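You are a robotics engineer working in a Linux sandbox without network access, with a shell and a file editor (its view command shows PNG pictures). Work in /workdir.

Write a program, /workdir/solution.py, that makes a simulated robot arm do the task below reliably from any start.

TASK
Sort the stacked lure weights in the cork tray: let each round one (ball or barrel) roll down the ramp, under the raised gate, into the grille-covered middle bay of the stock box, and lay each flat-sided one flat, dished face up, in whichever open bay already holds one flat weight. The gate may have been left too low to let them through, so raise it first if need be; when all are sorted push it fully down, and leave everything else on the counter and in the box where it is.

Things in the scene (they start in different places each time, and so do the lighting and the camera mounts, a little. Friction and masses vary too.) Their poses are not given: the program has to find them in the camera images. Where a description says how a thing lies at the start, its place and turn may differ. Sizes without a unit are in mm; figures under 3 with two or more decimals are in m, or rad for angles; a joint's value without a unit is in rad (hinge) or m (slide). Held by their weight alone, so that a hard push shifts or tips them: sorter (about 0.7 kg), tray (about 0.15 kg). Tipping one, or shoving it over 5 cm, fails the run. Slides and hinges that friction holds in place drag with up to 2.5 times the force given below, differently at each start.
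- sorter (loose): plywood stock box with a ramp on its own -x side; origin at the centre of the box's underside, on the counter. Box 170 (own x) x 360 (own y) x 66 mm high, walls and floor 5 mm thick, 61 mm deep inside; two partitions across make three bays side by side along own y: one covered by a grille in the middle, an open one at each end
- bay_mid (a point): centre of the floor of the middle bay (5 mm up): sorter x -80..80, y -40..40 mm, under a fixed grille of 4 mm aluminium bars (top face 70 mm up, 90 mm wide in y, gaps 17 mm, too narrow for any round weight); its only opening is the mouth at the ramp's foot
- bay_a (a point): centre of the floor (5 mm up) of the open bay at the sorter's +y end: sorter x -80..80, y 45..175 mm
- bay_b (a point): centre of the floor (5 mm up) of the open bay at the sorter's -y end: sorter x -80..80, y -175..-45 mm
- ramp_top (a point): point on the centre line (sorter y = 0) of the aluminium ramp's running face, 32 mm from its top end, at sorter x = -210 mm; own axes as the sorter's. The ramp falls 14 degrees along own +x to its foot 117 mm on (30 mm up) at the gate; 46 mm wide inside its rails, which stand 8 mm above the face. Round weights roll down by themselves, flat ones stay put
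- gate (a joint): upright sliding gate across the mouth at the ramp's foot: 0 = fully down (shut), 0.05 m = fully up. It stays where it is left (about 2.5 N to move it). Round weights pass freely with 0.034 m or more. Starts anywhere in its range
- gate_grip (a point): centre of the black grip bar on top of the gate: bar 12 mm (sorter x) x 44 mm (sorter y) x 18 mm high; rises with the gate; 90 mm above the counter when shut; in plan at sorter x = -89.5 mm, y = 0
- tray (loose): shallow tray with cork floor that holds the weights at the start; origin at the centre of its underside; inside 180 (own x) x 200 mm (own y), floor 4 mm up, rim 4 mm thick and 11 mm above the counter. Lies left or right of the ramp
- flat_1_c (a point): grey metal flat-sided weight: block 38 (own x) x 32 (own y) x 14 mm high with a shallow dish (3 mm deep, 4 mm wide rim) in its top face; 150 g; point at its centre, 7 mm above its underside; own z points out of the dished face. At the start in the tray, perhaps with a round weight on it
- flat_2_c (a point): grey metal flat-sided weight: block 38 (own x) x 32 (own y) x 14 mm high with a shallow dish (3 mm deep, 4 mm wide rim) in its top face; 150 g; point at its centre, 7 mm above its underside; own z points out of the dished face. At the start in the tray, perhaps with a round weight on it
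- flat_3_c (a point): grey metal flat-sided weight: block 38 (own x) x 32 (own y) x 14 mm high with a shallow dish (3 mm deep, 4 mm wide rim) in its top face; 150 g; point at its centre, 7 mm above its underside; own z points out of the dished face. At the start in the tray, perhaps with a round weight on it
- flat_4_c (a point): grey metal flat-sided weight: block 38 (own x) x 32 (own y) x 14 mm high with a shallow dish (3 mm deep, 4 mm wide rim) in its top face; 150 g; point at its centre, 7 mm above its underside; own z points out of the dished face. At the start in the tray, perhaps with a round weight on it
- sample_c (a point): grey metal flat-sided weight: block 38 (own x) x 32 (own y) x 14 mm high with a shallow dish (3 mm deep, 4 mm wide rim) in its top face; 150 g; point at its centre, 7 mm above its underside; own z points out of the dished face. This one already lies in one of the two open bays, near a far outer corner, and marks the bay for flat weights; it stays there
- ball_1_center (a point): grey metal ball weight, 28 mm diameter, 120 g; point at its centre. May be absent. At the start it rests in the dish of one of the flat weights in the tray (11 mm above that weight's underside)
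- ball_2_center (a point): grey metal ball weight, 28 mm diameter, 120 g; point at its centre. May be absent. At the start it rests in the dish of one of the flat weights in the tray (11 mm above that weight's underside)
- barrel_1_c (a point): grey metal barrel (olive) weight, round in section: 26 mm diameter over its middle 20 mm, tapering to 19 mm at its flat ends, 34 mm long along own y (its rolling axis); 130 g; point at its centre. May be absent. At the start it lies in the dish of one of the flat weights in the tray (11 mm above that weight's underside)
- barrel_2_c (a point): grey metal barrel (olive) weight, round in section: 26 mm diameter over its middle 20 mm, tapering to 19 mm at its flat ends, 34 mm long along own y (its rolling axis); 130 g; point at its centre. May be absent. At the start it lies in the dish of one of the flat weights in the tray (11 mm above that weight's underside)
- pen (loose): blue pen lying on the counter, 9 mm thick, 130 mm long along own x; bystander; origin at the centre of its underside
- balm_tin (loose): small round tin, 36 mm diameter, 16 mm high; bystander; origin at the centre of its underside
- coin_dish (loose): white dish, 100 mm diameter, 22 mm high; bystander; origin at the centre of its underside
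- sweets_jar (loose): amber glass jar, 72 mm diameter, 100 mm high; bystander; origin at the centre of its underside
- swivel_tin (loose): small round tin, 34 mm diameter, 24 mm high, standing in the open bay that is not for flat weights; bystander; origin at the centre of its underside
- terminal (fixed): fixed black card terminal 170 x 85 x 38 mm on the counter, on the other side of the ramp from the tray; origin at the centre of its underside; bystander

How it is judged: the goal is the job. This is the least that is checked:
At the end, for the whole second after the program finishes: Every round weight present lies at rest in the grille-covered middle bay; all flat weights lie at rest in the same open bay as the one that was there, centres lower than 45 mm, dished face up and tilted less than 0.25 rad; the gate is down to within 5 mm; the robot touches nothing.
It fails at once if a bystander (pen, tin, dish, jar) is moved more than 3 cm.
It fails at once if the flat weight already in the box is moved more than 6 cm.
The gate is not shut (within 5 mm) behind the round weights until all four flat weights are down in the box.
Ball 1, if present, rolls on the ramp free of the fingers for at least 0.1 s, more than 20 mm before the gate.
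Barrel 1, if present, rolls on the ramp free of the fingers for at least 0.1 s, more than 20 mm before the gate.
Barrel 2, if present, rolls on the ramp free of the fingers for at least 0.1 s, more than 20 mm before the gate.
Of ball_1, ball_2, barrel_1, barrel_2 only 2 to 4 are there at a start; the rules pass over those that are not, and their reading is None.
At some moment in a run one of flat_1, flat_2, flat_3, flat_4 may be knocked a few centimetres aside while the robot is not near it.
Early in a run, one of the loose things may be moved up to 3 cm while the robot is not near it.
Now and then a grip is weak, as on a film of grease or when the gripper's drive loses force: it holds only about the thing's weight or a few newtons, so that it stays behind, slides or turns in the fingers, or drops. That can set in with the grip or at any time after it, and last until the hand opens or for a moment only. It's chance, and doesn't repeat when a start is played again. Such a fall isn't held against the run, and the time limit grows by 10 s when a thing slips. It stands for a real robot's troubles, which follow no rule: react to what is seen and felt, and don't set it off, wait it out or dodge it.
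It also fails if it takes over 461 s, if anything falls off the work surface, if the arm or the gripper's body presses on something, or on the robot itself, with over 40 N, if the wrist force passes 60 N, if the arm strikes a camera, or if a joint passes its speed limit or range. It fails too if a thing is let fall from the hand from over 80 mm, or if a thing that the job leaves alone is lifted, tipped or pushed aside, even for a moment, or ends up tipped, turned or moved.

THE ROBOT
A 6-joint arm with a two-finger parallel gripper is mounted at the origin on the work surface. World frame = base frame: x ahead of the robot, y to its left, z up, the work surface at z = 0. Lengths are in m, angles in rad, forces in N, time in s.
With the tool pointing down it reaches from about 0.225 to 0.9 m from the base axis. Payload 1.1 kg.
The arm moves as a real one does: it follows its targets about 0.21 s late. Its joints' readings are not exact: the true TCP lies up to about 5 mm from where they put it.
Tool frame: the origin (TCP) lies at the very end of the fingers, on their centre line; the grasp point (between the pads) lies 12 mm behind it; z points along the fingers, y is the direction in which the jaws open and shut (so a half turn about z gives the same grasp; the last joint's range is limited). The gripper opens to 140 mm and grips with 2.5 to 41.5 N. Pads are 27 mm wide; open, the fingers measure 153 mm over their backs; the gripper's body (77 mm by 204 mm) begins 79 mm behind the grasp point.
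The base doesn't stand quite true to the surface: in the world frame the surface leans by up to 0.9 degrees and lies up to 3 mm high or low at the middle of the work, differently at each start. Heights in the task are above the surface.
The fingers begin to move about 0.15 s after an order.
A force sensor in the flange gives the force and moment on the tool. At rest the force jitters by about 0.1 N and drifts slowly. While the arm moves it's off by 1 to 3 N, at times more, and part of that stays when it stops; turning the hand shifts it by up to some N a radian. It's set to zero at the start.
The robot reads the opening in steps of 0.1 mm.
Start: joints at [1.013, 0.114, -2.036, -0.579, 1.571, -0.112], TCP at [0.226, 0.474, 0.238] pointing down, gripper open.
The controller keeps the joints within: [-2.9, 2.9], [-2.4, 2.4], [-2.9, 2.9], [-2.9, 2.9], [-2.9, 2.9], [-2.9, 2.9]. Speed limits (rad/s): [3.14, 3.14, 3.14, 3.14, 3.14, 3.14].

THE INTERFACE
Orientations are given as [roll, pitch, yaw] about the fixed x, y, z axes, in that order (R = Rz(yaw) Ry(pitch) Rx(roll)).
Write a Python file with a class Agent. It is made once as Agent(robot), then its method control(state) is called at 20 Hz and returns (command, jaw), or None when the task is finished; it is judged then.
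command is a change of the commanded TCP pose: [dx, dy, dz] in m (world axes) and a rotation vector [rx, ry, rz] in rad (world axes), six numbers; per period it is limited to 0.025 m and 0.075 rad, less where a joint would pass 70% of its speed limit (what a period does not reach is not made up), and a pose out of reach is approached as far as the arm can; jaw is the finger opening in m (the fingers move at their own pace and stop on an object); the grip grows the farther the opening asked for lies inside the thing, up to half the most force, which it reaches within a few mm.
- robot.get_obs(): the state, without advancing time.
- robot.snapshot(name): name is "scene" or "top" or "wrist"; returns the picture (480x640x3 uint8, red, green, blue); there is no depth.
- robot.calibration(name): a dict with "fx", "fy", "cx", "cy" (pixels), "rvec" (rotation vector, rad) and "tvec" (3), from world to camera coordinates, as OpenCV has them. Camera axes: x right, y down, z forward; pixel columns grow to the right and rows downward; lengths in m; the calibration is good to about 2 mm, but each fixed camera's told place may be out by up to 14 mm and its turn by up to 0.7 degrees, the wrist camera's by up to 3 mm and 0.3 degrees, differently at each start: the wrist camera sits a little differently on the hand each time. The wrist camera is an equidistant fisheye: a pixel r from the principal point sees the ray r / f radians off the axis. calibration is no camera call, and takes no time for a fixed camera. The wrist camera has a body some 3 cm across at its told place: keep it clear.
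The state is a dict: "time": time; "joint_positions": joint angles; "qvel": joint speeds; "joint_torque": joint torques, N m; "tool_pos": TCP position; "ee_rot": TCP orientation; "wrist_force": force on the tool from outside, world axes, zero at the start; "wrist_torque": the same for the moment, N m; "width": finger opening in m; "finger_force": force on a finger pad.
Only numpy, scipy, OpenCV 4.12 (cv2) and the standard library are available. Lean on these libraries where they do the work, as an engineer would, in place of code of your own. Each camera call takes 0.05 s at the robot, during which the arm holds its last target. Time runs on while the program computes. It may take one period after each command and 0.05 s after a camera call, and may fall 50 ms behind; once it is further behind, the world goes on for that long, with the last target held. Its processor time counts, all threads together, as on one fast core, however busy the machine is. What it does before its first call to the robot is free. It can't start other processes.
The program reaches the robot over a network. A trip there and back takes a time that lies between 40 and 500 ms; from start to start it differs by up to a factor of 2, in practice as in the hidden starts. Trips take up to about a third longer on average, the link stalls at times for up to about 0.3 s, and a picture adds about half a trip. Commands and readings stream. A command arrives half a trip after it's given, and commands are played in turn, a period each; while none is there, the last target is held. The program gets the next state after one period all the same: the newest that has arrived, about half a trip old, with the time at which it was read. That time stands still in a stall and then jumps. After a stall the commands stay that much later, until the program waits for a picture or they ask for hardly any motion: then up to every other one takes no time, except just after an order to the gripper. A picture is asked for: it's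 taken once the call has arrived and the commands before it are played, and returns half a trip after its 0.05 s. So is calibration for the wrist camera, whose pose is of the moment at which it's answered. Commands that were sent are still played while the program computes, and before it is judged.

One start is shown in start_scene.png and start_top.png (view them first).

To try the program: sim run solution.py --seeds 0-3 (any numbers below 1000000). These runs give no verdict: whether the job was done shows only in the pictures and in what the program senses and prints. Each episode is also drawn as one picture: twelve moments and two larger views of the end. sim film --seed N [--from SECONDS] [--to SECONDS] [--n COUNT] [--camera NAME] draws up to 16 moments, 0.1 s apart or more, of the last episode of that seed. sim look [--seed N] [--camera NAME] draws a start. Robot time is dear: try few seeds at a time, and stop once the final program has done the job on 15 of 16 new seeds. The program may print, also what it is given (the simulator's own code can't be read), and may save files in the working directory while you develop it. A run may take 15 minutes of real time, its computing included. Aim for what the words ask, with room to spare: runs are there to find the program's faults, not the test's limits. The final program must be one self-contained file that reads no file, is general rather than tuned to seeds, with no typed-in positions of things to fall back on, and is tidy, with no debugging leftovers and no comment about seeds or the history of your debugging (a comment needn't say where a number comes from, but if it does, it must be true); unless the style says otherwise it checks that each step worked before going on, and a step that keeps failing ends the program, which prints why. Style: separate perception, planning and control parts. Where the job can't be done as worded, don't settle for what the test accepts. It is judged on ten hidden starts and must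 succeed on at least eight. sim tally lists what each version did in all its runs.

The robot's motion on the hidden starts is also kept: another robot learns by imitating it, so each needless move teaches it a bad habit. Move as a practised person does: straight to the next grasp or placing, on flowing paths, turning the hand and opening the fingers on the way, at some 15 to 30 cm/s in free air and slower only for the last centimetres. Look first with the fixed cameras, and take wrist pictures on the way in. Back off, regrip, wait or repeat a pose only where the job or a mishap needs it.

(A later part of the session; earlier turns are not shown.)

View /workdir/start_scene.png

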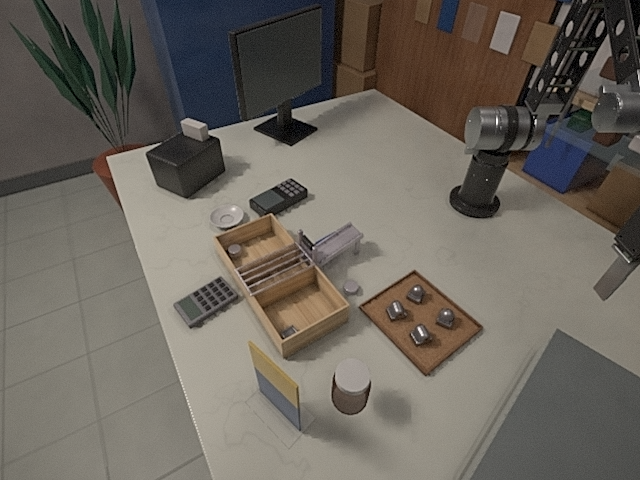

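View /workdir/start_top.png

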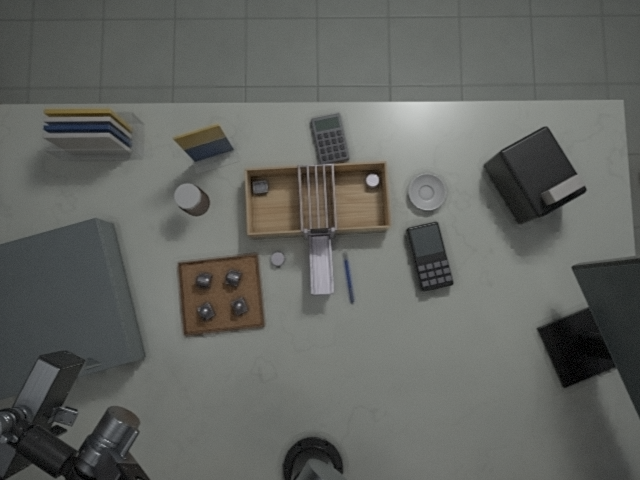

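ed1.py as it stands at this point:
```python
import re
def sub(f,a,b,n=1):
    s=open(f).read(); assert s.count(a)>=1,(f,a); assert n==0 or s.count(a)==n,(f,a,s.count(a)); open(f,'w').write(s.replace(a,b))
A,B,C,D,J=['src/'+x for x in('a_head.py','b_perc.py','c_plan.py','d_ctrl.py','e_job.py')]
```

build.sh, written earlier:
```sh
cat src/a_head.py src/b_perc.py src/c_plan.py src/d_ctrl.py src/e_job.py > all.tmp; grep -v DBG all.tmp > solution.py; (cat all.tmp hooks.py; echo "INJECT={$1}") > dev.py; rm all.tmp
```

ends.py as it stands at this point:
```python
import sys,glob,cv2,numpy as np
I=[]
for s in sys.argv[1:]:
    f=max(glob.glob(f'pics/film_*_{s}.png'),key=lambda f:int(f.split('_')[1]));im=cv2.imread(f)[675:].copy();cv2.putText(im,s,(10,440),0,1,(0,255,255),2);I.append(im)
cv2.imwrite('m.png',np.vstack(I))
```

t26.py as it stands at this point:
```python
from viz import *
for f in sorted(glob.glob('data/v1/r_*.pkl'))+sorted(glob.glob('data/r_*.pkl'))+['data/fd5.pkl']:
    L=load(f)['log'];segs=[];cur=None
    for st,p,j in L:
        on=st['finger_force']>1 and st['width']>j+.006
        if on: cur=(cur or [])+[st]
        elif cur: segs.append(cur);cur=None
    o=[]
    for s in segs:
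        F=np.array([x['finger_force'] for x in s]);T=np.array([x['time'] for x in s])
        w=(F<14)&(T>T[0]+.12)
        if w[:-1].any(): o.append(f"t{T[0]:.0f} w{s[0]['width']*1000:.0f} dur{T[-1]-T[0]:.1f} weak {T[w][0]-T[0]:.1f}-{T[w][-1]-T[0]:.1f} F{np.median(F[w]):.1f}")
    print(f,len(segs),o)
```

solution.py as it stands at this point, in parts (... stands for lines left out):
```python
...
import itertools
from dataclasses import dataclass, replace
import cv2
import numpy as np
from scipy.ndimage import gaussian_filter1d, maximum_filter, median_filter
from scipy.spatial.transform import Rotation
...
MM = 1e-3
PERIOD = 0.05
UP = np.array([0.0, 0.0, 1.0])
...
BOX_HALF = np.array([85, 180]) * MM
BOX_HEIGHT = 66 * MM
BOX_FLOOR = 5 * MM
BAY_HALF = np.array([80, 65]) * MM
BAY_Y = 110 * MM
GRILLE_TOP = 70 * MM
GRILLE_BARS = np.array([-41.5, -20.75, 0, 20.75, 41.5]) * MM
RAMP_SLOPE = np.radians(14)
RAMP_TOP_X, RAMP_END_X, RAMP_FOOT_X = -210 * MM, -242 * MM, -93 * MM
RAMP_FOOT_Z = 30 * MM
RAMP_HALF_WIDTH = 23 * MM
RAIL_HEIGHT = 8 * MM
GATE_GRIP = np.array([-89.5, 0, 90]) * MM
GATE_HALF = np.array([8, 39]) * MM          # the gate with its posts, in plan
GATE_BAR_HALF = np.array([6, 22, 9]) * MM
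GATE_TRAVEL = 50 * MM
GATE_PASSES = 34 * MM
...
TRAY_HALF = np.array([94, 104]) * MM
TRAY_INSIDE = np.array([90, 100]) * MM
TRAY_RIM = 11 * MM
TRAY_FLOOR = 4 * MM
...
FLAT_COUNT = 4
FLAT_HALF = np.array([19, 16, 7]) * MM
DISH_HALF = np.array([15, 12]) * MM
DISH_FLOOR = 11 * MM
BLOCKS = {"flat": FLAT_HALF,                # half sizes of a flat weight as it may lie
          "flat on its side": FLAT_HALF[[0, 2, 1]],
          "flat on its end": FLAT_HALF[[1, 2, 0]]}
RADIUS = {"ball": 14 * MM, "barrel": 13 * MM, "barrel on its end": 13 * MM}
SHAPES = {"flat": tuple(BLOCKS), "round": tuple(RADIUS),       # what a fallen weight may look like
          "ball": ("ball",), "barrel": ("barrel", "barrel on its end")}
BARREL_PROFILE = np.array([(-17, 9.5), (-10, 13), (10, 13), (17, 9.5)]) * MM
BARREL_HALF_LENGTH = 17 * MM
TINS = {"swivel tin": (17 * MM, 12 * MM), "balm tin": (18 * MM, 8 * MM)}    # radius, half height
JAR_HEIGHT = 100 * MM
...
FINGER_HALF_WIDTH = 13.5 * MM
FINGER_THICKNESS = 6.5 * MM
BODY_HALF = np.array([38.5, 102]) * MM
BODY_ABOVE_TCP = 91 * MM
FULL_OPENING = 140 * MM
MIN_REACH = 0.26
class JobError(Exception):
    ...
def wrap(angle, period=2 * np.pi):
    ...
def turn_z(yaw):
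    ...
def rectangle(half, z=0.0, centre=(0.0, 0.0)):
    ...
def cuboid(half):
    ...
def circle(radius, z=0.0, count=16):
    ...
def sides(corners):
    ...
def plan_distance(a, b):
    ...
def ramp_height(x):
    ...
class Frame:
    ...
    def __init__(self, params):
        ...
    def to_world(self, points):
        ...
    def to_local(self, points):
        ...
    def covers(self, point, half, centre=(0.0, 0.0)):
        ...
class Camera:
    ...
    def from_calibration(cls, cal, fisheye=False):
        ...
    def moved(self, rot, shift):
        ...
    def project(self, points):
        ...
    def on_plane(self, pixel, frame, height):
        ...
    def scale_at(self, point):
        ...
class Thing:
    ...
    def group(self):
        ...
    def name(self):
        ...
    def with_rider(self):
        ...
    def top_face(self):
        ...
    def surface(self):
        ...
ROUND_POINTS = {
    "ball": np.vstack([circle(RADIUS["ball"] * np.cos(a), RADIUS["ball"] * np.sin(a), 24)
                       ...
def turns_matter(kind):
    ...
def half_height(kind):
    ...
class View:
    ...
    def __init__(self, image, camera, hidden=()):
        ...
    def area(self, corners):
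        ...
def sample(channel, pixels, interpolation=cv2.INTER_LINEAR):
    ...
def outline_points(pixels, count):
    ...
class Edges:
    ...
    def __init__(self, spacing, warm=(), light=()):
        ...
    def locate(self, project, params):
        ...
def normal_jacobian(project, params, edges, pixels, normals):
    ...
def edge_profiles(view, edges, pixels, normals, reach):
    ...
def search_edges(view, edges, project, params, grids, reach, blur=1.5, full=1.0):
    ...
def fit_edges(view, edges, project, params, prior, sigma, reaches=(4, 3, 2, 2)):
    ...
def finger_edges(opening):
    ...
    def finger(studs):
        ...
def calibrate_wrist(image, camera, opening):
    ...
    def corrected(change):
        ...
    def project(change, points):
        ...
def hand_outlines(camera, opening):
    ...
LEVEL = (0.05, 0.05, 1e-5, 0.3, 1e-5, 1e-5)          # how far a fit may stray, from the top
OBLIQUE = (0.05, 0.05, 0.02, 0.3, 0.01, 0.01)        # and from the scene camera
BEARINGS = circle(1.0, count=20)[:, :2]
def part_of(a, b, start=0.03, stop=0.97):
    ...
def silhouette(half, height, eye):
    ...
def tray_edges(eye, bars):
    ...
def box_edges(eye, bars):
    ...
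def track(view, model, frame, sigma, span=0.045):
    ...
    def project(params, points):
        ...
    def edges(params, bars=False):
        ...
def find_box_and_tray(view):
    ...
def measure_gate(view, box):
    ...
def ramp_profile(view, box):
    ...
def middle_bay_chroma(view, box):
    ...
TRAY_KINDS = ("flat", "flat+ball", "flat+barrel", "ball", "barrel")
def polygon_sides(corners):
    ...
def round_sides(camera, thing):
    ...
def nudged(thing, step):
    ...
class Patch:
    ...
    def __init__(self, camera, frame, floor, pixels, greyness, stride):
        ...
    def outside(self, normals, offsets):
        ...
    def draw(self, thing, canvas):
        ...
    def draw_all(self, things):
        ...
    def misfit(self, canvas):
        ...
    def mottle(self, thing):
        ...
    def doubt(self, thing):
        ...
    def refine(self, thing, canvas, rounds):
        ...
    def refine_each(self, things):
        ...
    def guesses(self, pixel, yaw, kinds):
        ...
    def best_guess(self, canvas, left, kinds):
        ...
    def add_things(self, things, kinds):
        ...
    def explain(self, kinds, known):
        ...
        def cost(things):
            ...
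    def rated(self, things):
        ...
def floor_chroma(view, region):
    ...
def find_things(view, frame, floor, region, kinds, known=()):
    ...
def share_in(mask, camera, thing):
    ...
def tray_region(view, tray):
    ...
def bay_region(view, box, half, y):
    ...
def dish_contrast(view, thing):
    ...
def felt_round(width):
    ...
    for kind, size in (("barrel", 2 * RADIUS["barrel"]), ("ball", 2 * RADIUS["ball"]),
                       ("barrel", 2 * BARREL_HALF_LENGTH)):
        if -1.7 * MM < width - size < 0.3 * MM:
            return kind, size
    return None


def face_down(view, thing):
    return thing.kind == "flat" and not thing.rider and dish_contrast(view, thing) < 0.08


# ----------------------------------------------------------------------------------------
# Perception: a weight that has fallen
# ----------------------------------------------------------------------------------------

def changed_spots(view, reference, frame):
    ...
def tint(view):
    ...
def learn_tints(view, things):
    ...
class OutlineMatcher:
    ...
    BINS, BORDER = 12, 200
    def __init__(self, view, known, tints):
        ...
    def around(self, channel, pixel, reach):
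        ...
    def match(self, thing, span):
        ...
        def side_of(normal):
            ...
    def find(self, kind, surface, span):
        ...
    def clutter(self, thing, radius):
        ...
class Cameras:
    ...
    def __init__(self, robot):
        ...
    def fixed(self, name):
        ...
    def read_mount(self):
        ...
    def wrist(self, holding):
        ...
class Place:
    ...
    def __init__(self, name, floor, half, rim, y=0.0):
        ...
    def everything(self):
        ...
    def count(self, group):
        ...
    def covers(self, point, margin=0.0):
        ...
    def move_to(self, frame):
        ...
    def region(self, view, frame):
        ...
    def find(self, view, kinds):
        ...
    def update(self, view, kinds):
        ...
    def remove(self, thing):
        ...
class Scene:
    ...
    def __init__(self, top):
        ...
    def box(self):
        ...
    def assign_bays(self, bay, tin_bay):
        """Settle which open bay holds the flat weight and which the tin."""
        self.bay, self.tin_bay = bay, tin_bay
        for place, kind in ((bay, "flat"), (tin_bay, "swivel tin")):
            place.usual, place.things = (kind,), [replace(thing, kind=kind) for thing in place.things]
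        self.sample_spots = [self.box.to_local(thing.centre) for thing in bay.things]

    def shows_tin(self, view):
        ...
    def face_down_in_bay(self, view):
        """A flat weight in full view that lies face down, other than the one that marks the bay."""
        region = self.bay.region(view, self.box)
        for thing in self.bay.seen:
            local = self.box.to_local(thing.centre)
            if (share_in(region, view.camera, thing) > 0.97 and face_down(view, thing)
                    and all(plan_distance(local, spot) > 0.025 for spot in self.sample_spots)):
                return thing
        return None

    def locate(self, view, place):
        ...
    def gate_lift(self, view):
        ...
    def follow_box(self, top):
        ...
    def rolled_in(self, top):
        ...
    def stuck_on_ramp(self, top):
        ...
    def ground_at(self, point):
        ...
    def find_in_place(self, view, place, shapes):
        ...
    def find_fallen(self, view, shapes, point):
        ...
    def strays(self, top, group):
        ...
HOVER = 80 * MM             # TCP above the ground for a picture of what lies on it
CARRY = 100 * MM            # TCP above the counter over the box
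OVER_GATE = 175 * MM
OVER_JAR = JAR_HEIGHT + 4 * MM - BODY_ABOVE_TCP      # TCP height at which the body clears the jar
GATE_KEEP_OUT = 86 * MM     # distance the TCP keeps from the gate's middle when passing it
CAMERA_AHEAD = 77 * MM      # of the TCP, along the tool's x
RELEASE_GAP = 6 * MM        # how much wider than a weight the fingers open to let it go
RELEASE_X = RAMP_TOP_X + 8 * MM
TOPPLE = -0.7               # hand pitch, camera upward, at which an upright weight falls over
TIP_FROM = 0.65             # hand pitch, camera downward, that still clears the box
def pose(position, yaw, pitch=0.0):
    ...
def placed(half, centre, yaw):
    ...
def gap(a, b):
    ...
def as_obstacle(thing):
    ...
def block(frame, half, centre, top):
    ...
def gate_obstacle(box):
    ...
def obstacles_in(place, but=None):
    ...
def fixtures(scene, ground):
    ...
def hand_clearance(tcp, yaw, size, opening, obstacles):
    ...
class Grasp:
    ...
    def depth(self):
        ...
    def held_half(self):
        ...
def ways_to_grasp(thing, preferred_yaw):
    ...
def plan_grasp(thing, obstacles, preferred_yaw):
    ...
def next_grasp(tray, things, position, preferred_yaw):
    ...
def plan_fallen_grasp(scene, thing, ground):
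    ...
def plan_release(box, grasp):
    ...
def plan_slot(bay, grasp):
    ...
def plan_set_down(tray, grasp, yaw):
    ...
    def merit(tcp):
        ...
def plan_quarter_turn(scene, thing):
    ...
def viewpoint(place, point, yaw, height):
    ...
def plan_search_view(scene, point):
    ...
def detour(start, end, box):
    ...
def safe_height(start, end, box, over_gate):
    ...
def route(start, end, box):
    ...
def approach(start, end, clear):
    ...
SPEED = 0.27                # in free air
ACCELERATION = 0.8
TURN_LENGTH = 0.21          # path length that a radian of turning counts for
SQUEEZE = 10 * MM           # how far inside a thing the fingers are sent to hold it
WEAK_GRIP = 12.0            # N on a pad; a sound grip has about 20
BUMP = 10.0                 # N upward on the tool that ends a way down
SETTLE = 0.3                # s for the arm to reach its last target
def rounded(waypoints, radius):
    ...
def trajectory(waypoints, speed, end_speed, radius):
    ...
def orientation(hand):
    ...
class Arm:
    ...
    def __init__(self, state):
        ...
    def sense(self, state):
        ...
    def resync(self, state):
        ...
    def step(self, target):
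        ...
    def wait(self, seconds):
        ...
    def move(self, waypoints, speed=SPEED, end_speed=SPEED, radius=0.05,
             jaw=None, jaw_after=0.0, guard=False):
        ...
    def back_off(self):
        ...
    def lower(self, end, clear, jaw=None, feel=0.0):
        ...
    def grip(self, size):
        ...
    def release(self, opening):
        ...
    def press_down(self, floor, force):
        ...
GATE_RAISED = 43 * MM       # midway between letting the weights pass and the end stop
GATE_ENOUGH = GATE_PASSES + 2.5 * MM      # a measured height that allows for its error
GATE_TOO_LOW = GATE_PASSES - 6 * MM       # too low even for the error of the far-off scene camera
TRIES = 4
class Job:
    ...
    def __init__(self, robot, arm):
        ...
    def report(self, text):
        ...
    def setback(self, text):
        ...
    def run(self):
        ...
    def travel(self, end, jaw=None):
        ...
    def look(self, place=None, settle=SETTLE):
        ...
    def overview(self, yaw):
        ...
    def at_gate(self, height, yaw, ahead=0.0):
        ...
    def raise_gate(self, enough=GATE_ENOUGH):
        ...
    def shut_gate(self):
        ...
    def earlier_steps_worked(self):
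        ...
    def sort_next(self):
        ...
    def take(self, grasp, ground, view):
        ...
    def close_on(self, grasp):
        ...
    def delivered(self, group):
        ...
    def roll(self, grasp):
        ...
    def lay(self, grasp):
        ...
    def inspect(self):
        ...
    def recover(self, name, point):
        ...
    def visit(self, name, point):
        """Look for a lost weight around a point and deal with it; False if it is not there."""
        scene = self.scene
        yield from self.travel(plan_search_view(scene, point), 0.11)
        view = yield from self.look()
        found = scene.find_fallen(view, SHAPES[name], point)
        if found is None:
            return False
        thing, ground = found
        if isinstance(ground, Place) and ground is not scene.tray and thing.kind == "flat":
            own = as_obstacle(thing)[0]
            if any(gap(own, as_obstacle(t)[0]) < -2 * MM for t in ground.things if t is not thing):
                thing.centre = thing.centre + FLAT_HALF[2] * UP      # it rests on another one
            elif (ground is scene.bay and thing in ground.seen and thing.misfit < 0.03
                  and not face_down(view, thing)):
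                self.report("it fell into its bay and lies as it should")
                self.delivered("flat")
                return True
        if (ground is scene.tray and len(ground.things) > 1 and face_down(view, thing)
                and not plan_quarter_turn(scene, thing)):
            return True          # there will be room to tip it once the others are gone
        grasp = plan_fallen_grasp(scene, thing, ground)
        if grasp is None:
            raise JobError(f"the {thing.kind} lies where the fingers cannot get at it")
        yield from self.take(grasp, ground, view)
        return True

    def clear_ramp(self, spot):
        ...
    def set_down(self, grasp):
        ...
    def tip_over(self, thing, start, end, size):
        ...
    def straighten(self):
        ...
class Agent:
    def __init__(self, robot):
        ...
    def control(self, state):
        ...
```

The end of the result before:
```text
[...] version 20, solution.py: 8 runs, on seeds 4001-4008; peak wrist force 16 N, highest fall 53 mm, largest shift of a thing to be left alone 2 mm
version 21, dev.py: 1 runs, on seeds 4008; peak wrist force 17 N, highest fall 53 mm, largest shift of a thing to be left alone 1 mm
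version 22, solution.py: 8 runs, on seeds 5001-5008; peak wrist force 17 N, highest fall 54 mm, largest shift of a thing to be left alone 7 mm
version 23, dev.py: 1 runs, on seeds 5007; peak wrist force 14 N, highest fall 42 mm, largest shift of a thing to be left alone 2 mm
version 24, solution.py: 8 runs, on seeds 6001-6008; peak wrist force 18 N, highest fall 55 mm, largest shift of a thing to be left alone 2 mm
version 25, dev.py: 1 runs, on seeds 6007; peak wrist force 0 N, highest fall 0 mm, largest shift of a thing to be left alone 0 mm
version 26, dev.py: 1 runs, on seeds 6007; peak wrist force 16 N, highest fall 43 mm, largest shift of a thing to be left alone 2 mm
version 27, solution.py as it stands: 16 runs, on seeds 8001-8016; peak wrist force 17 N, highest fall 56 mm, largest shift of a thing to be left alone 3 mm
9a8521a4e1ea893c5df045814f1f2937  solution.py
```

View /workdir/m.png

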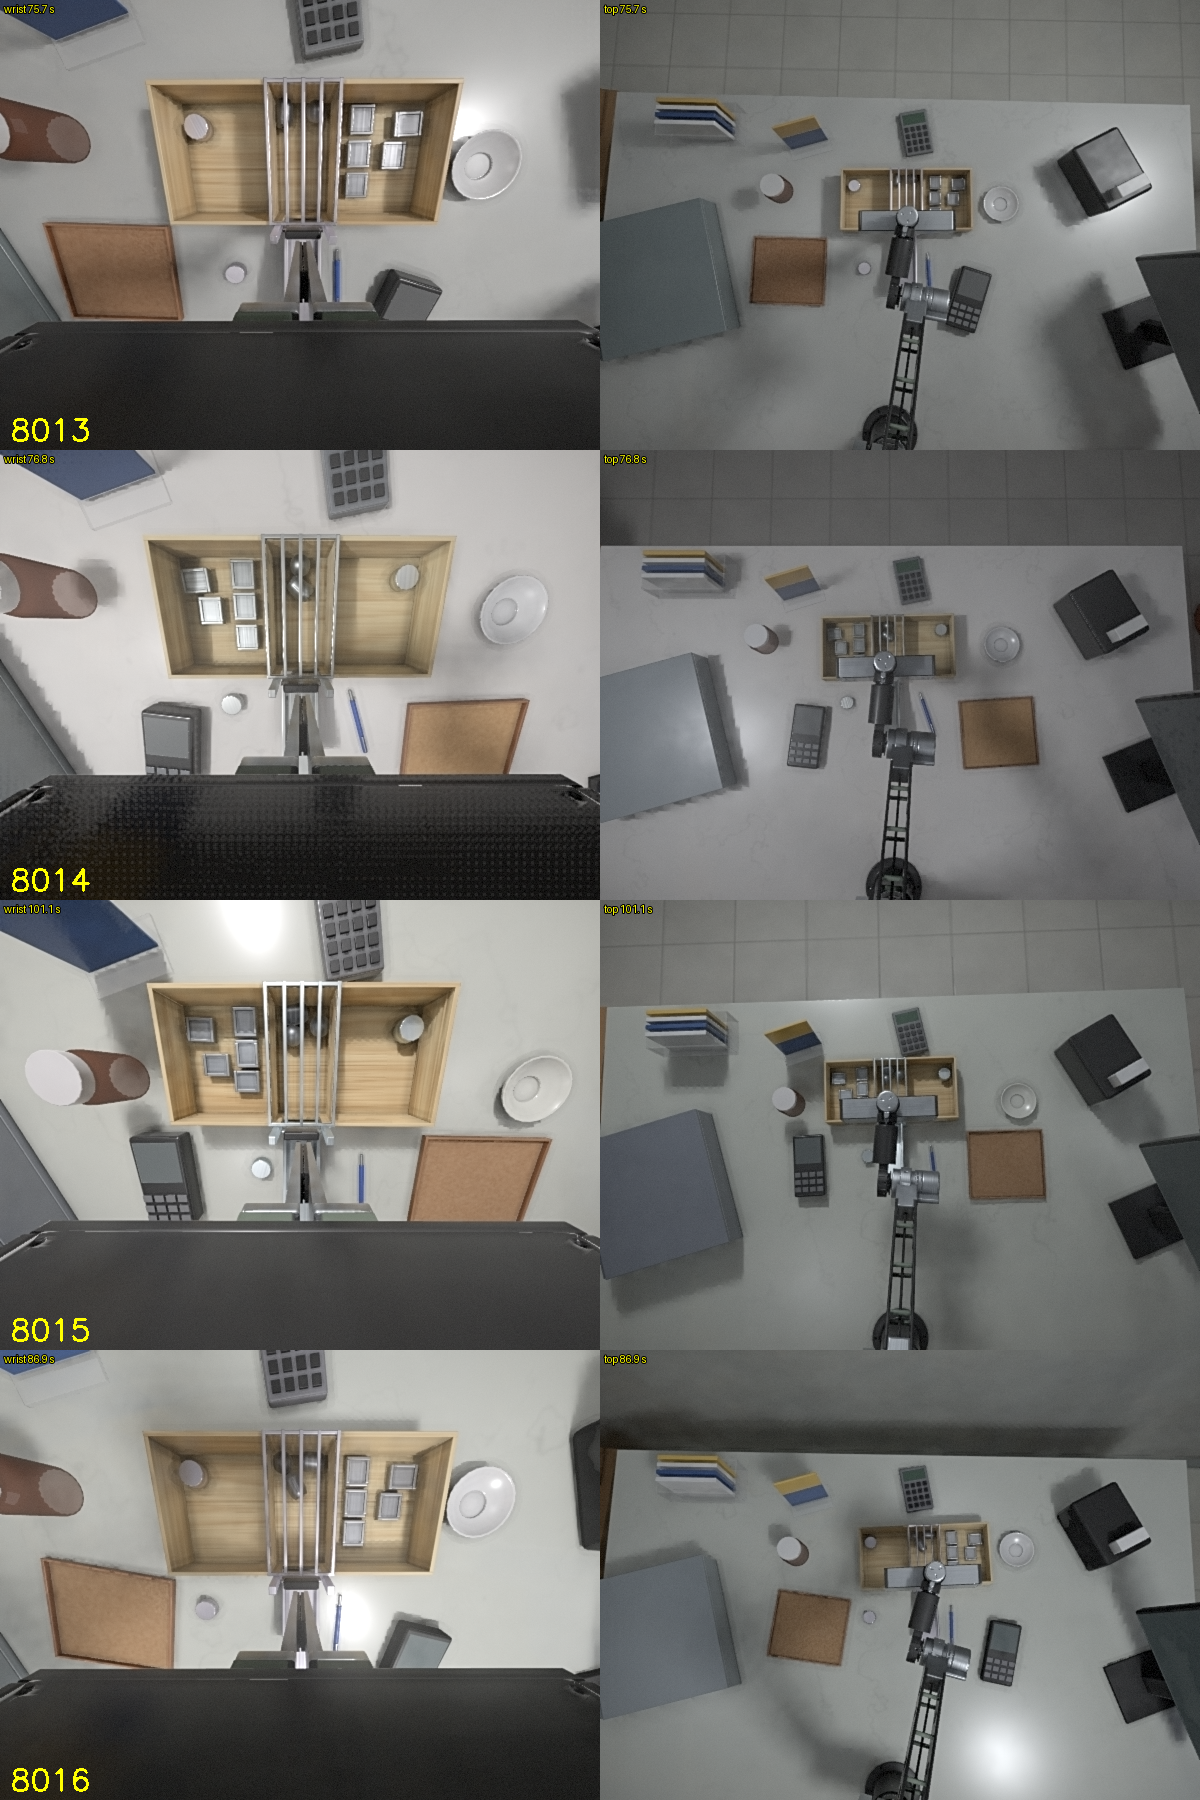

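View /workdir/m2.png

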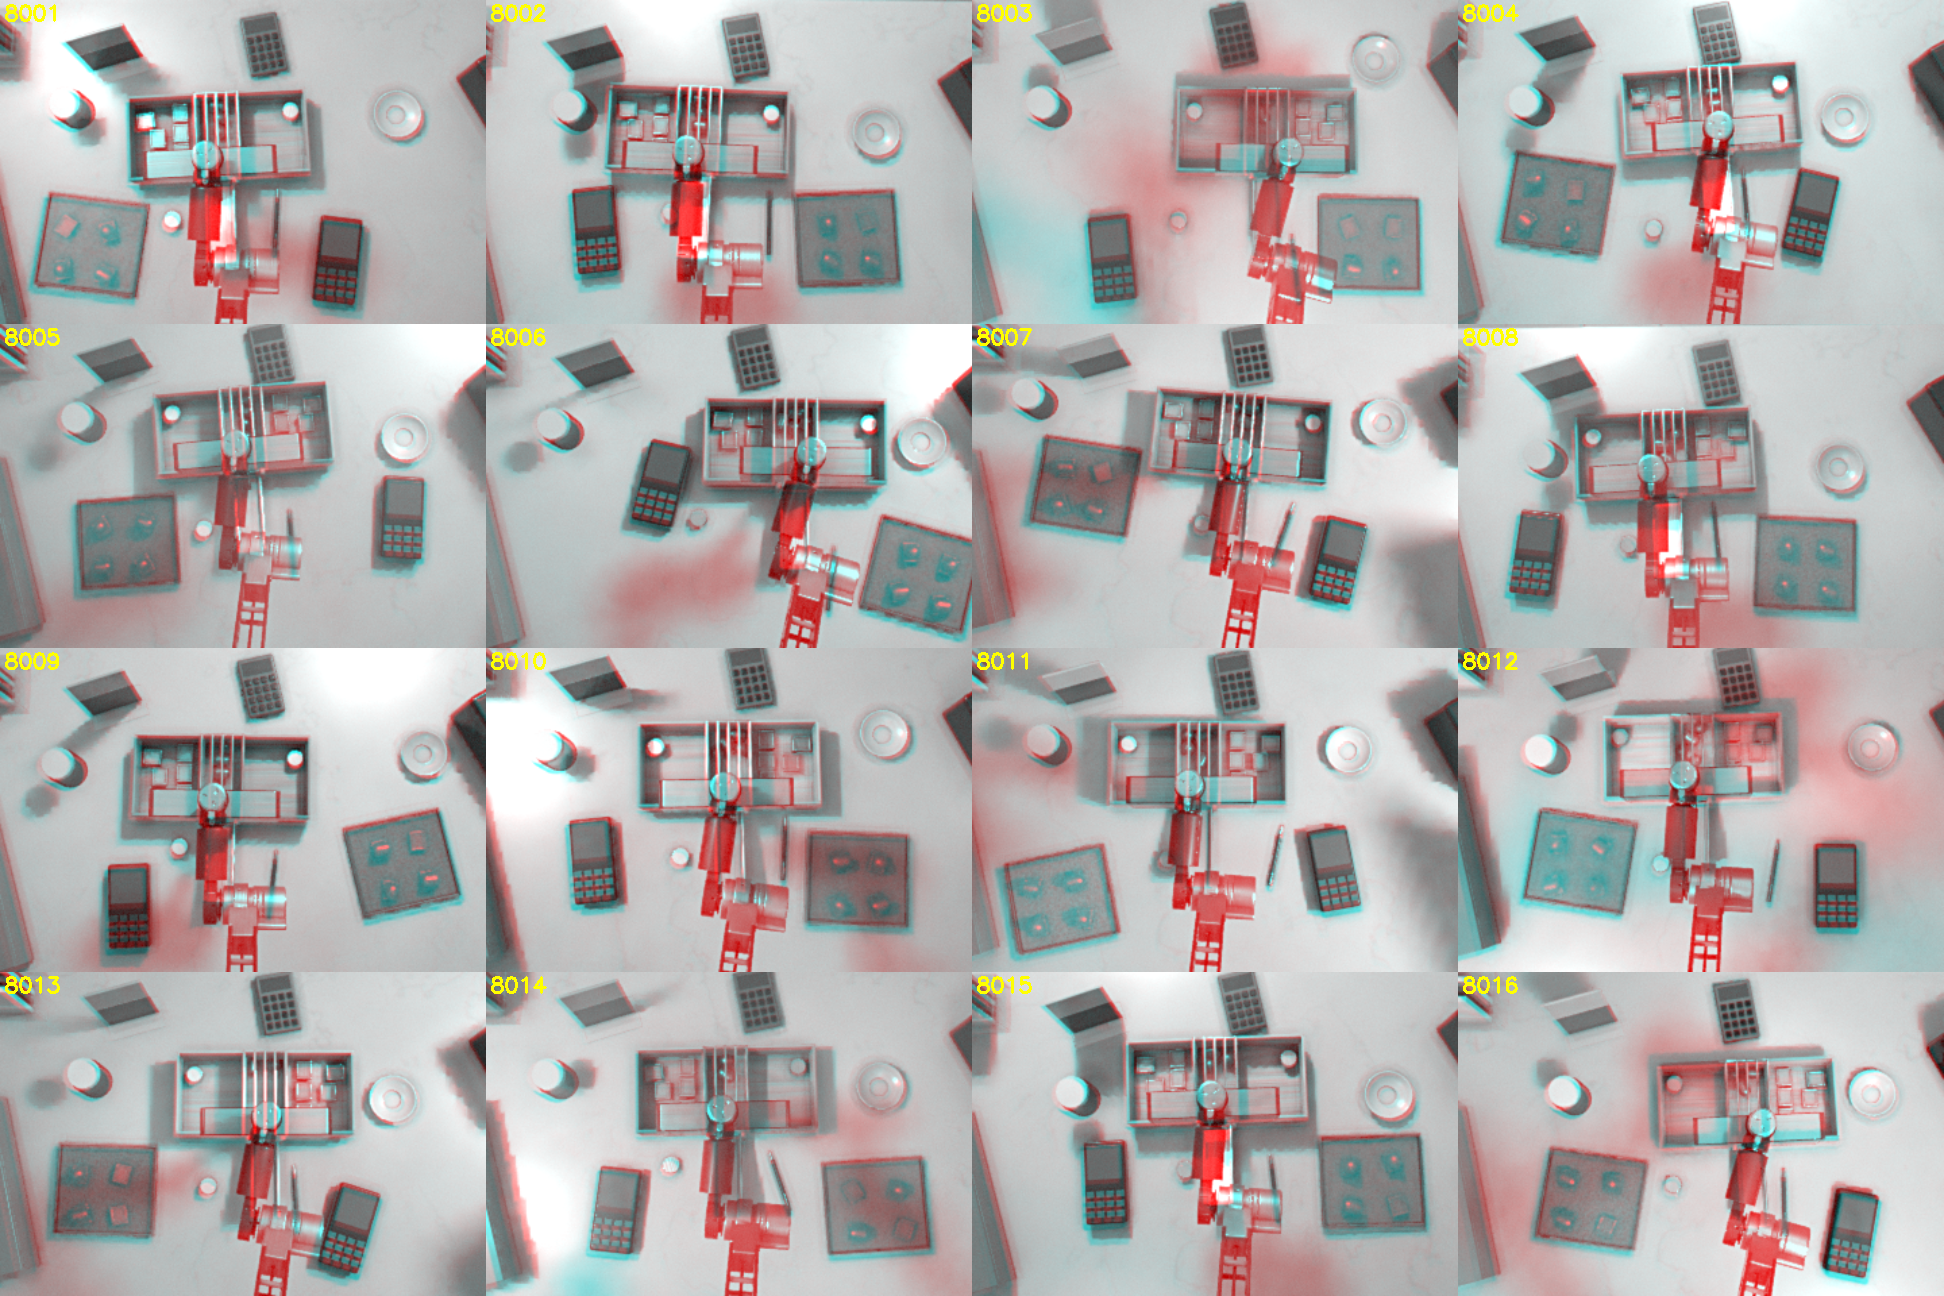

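```bash
cd /workdir && for s in $(seq 5001 5008); do cp $(sim look --seed $s --camera top | awk '{print $2}') looks/$s.png; done; python3 - <<'E'
import cv2,glob,numpy as np
I=[]
for s in range(5001,5009):
    a=cv2.resize(cv2.imread(f'looks/{s}.png',0),(600,450),interpolation=cv2.INTER_AREA)
    b=cv2.imread(sorted(glob.glob(f'pics/film_*_{s}.png'))[0],0)[675:,600:]
    a=np.uint8(np.clip(a*1.5*np.median(b)/np.median(a),0,255));b=np.uint8(np.clip(b*1.5,0,255))
    m=np.zeros_like(a);m[90:160]=1;m[90:400,:130]=1;m[90:400,480:]=1
    _,W=cv2.findTransformECC(np.float32(b),np.float32(a),np.eye(2,3,dtype=np.float32),cv2.MOTION_AFFINE,(3,100,1e-5),m,5)
    a=cv2.warpAffine(a,W,(600,450),flags=cv2.INTER_LINEAR|cv2.WARP_INVERSE_MAP)
    im=cv2.resize(np.dstack([b,b,a])[140:330,140:450].copy(),None,fx=2.1,fy=2.1,interpolation=cv2.INTER_CUBIC);cv2.putText(im,str(s),(4,20),0,.7,(0,255,255),2);I.append(im)
I.append(I[0]*0)
cv2.imwrite('m2.png',np.vstack([np.hstack(I[k:k+3]) for k in range(0,9,3)]))
E
sim run dev.py --seeds 8015 | grep "DBG bay\|face\|fell\|ran\|data"
```

View /workdir/m2.png

```text
seed 8015: ran (81.79 s, 2.13 s of it while the program computed)
    data/r_0070355.pkl
       5.0 s  DBG bay [661.8   5.   -7.1  11.5  -9.7   4.7] moved [ 1.8 -3.  -7.1 -8.3]
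      40.8 s  DBG bay [ 45.2 147.3] m0
      51.1 s  DBG bay [54.2 82.3] m0 | [ 45.1 147.5] m1
      61.9 s  DBG bay [53.9 82.4] m0 | [ 45.  147.4] m0 | [10.2 81.8] m0
      72.3 s  DBG bay [ 45.4 147.7] m0 | [53.9 82.3] m1 | [10.2 81.8]? m0 | [-32.  83.]? m0
      77.4 s  DBG bay [53.5 82.5] m0 d0.25 | [ 45.3 147.4] m0 d0.38 | [10.  82.2] m0 d0.48 | [ -2.7 129.7] m1 d0.33 | [-30.7  84.5] m0 d0.32
```

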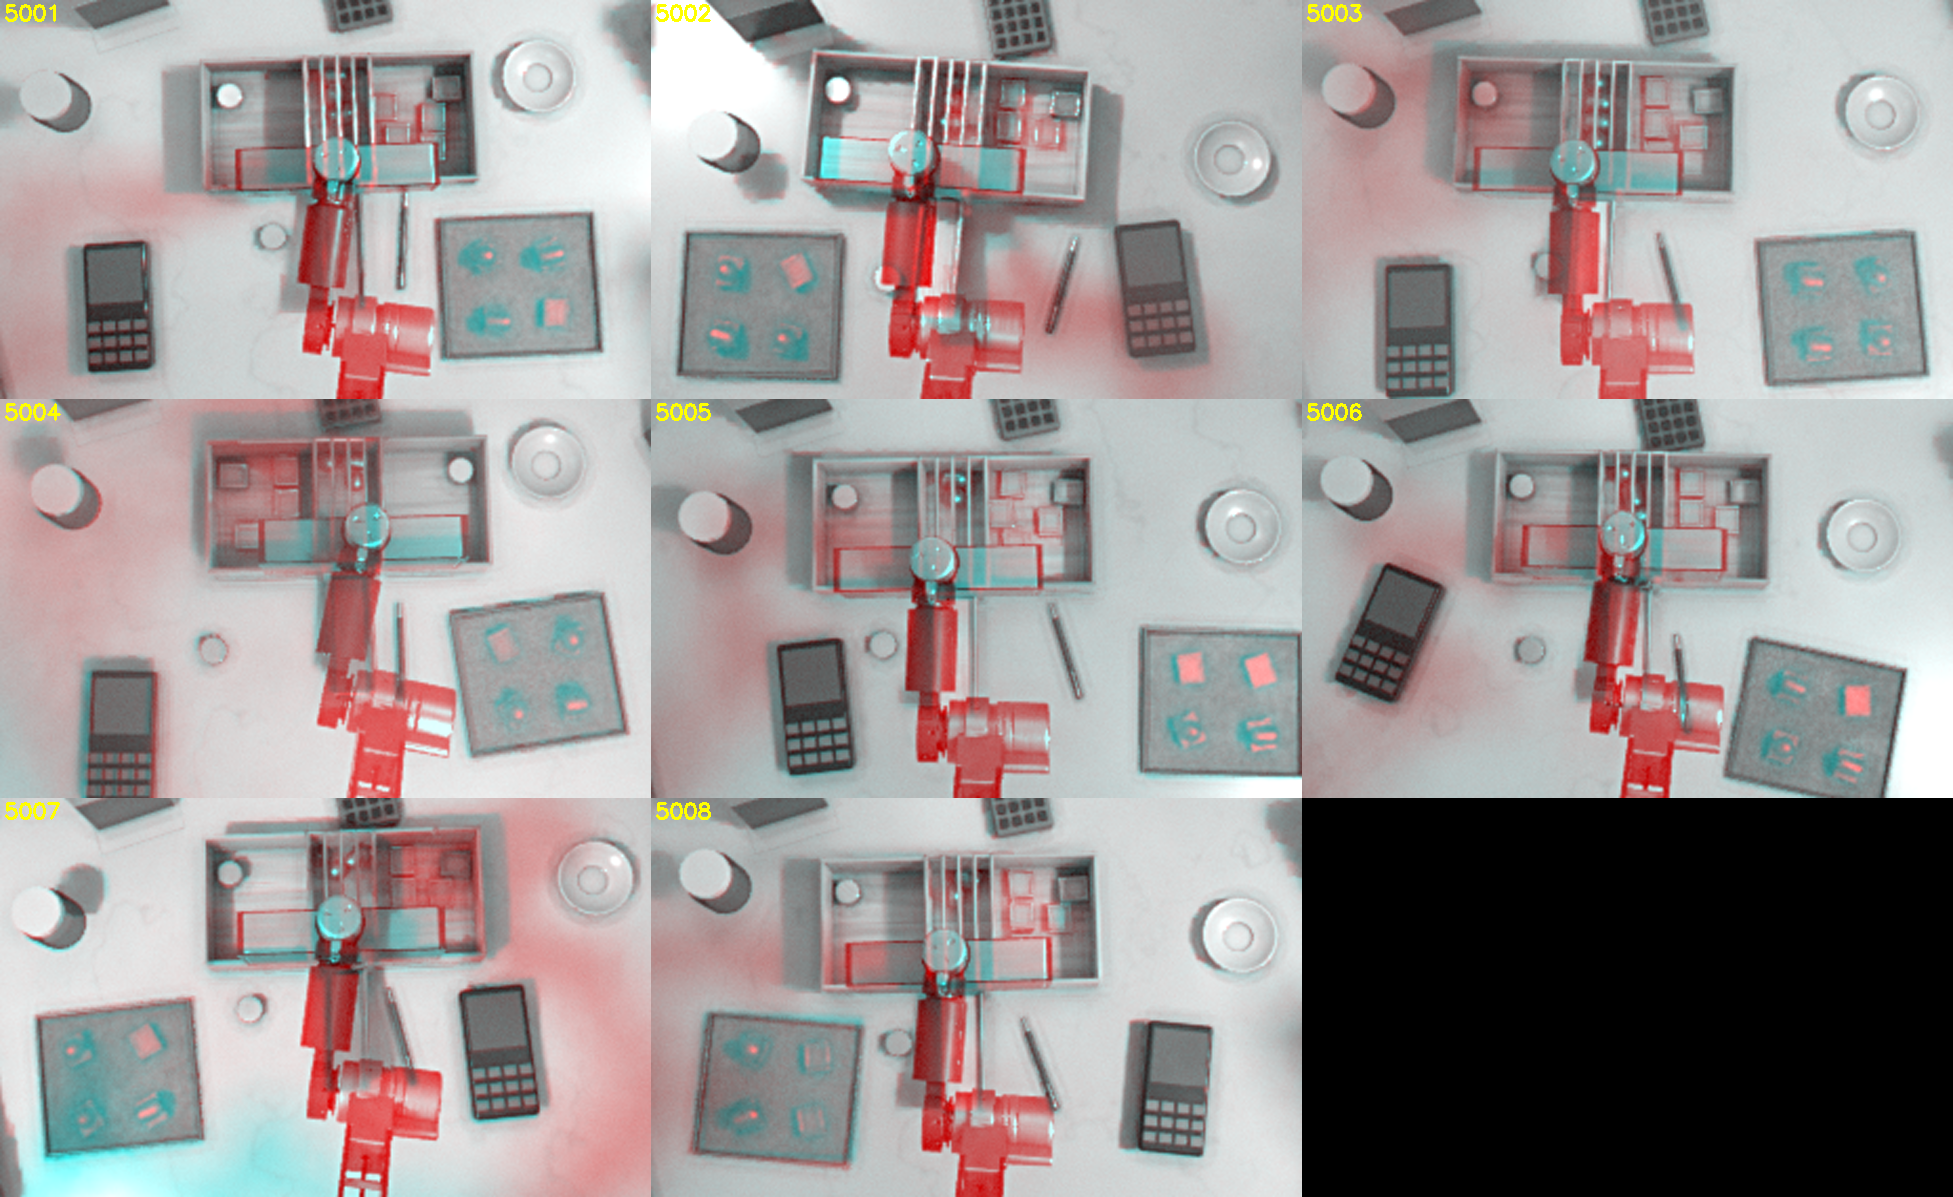

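```bash
cd /workdir && cp solution.py old/solution_v27.py && cat > ed17.py <<'E'
from ed1 import *
sub(B,'''def face_down(view, thing):
    return thing.kind == "flat" and not thing.rider and dish_contrast(view, thing) < 0.08
''','''def face_down(view, thing, contrast=0.08):
    return thing.kind == "flat" and not thing.rider and dish_contrast(view, thing) < contrast
''')
sub(B,'''        self.sample_spots = [self.box.to_local(thing.centre) for thing in bay.things]
''','''        self.face_up_spots = [self.box.to_local(thing.centre) for thing in bay.things]
''')
sub(B,'''        """A flat weight in full view that lies face down, other than the one that marks the bay."""''','''        """A flat weight that a far view shows plainly face down, unless it is known to lie right."""''')
sub(B,'> 0.97 and face_down(view, thing)','> 0.97 and face_down(view, thing, 0.05)')
sub(B,'self.sample_spots','self.face_up_spots')
sub(J,'''                self.report("it fell into its bay and lies as it should")
''','''                self.report("it is in its bay and lies as it should")
                scene.face_up_spots.append(scene.box.to_local(thing.centre))
''')
E
python3 ed17.py; sh build.sh; python3 -m pyflakes solution.py; diff old/solution_v27.py solution.py; python3 - <<'E'
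exec(open('rp.py').read())
r=Run('data/fd5.pkl');sc=Scene(r.view(r.shots[0]));v=r.view(r.at(92.9));sc.locate(v,sc.bay);sc.locate(v,sc.bay);sc.bay.update(v,('flat',));t=sc.face_down_in_bay(v);print(t)
sc.face_up_spots.append(sc.box.to_local(t.centre));print(sc.face_down_in_bay(v))
E
md5sum solution.py; sim run solution.py --seeds 9001-9004 && python3 ends.py 9001 9002 9003 9004
```

View /workdir/m.png

```text
808,809c808,809
< def face_down(view, thing):
<     return thing.kind == "flat" and not thing.rider and dish_contrast(view, thing) < 0.08
---
> def face_down(view, thing, contrast=0.08):
>     return thing.kind == "flat" and not thing.rider and dish_contrast(view, thing) < contrast
1039c1039
<         self.sample_spots = [self.box.to_local(thing.centre) for thing in bay.things]
---
>         self.face_up_spots = [self.box.to_local(thing.centre) for thing in bay.things]
1047c1047
<         """A flat weight in full view that lies face down, other than the one that marks the bay."""
---
>         """A flat weight that a far view shows plainly face down, unless it is known to lie right."""
1051,1052c1051,1052
<             if (share_in(region, view.camera, thing) > 0.97 and face_down(view, thing)
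<                     and all(plan_distance(local, spot) > 0.025 for spot in self.sample_spots)):
---
>             if (share_in(region, view.camera, thing) > 0.97 and face_down(view, thing, 0.05)
>                     and all(plan_distance(local, spot) > 0.025 for spot in self.face_up_spots)):
2005c2005,2006
<                 self.report("it fell into its bay and lies as it should")
---
>                 self.report("it is in its bay and lies as it should")
>                 scene.face_up_spots.append(scene.box.to_local(thing.centre))
Thing(kind='flat', centre=array([0.68, 0.  , 0.01]), yaw=np.float64(3.0977840468557885), rider=None, misfit=0.004465220030397177)
Thing(kind='flat', centre=array([0.62, 0.03, 0.01]), yaw=np.float64(2.820367422770892), rider=None, misfit=0.006581260357052088)
f90a5b94fd9093362995da7a12d746a6  solution.py
seed 9001: ran (76.94 s, 1.88 s of it while the program computed)
  peaks (forces smoothed over 0.04 s; joint_speed as a share of its limit): {'wrist_N': 14.86, 'joint_speed': 0.43}
  printed:
      75.4 s  sorted, gate shut
seed 9002: ran (86.19 s, 2.27 s of it while the program computed)
  peaks (forces smoothed over 0.04 s; joint_speed as a share of its limit): {'wrist_N': 16.76, 'joint_speed': 0.26}
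  printed:
      13.8 s  the ball slipped from the fingers
      84.6 s  sorted, gate shut
seed 9003: ran (95.66 s, 2.16 s of it while the program computed)
  peaks (forces smoothed over 0.04 s; joint_speed as a share of its limit): {'wrist_N': 13.2, 'joint_speed': 0.41}
  printed:
      16.8 s  the round weight has not arrived under the grille
      94.1 s  sorted, gate shut
seed 9004: ran (72.6 s, 1.9 s of it while the program computed)
  peaks (forces smoothed over 0.04 s; joint_speed as a share of its limit): {'wrist_N': 12.44, 'joint_speed': 0.42}
  printed:
      71.0 s  sorted, gate shut
seed 9001 drawn, picture: /workdir/pics/film_93_9001.png
seed 9002 drawn, picture: /workdir/pics/film_93_9002.png
seed 9003 drawn, picture: /workdir/pics/film_93_9003.png
seed 9004 drawn, picture: /workdir/pics/film_93_9004.png
4 run
```

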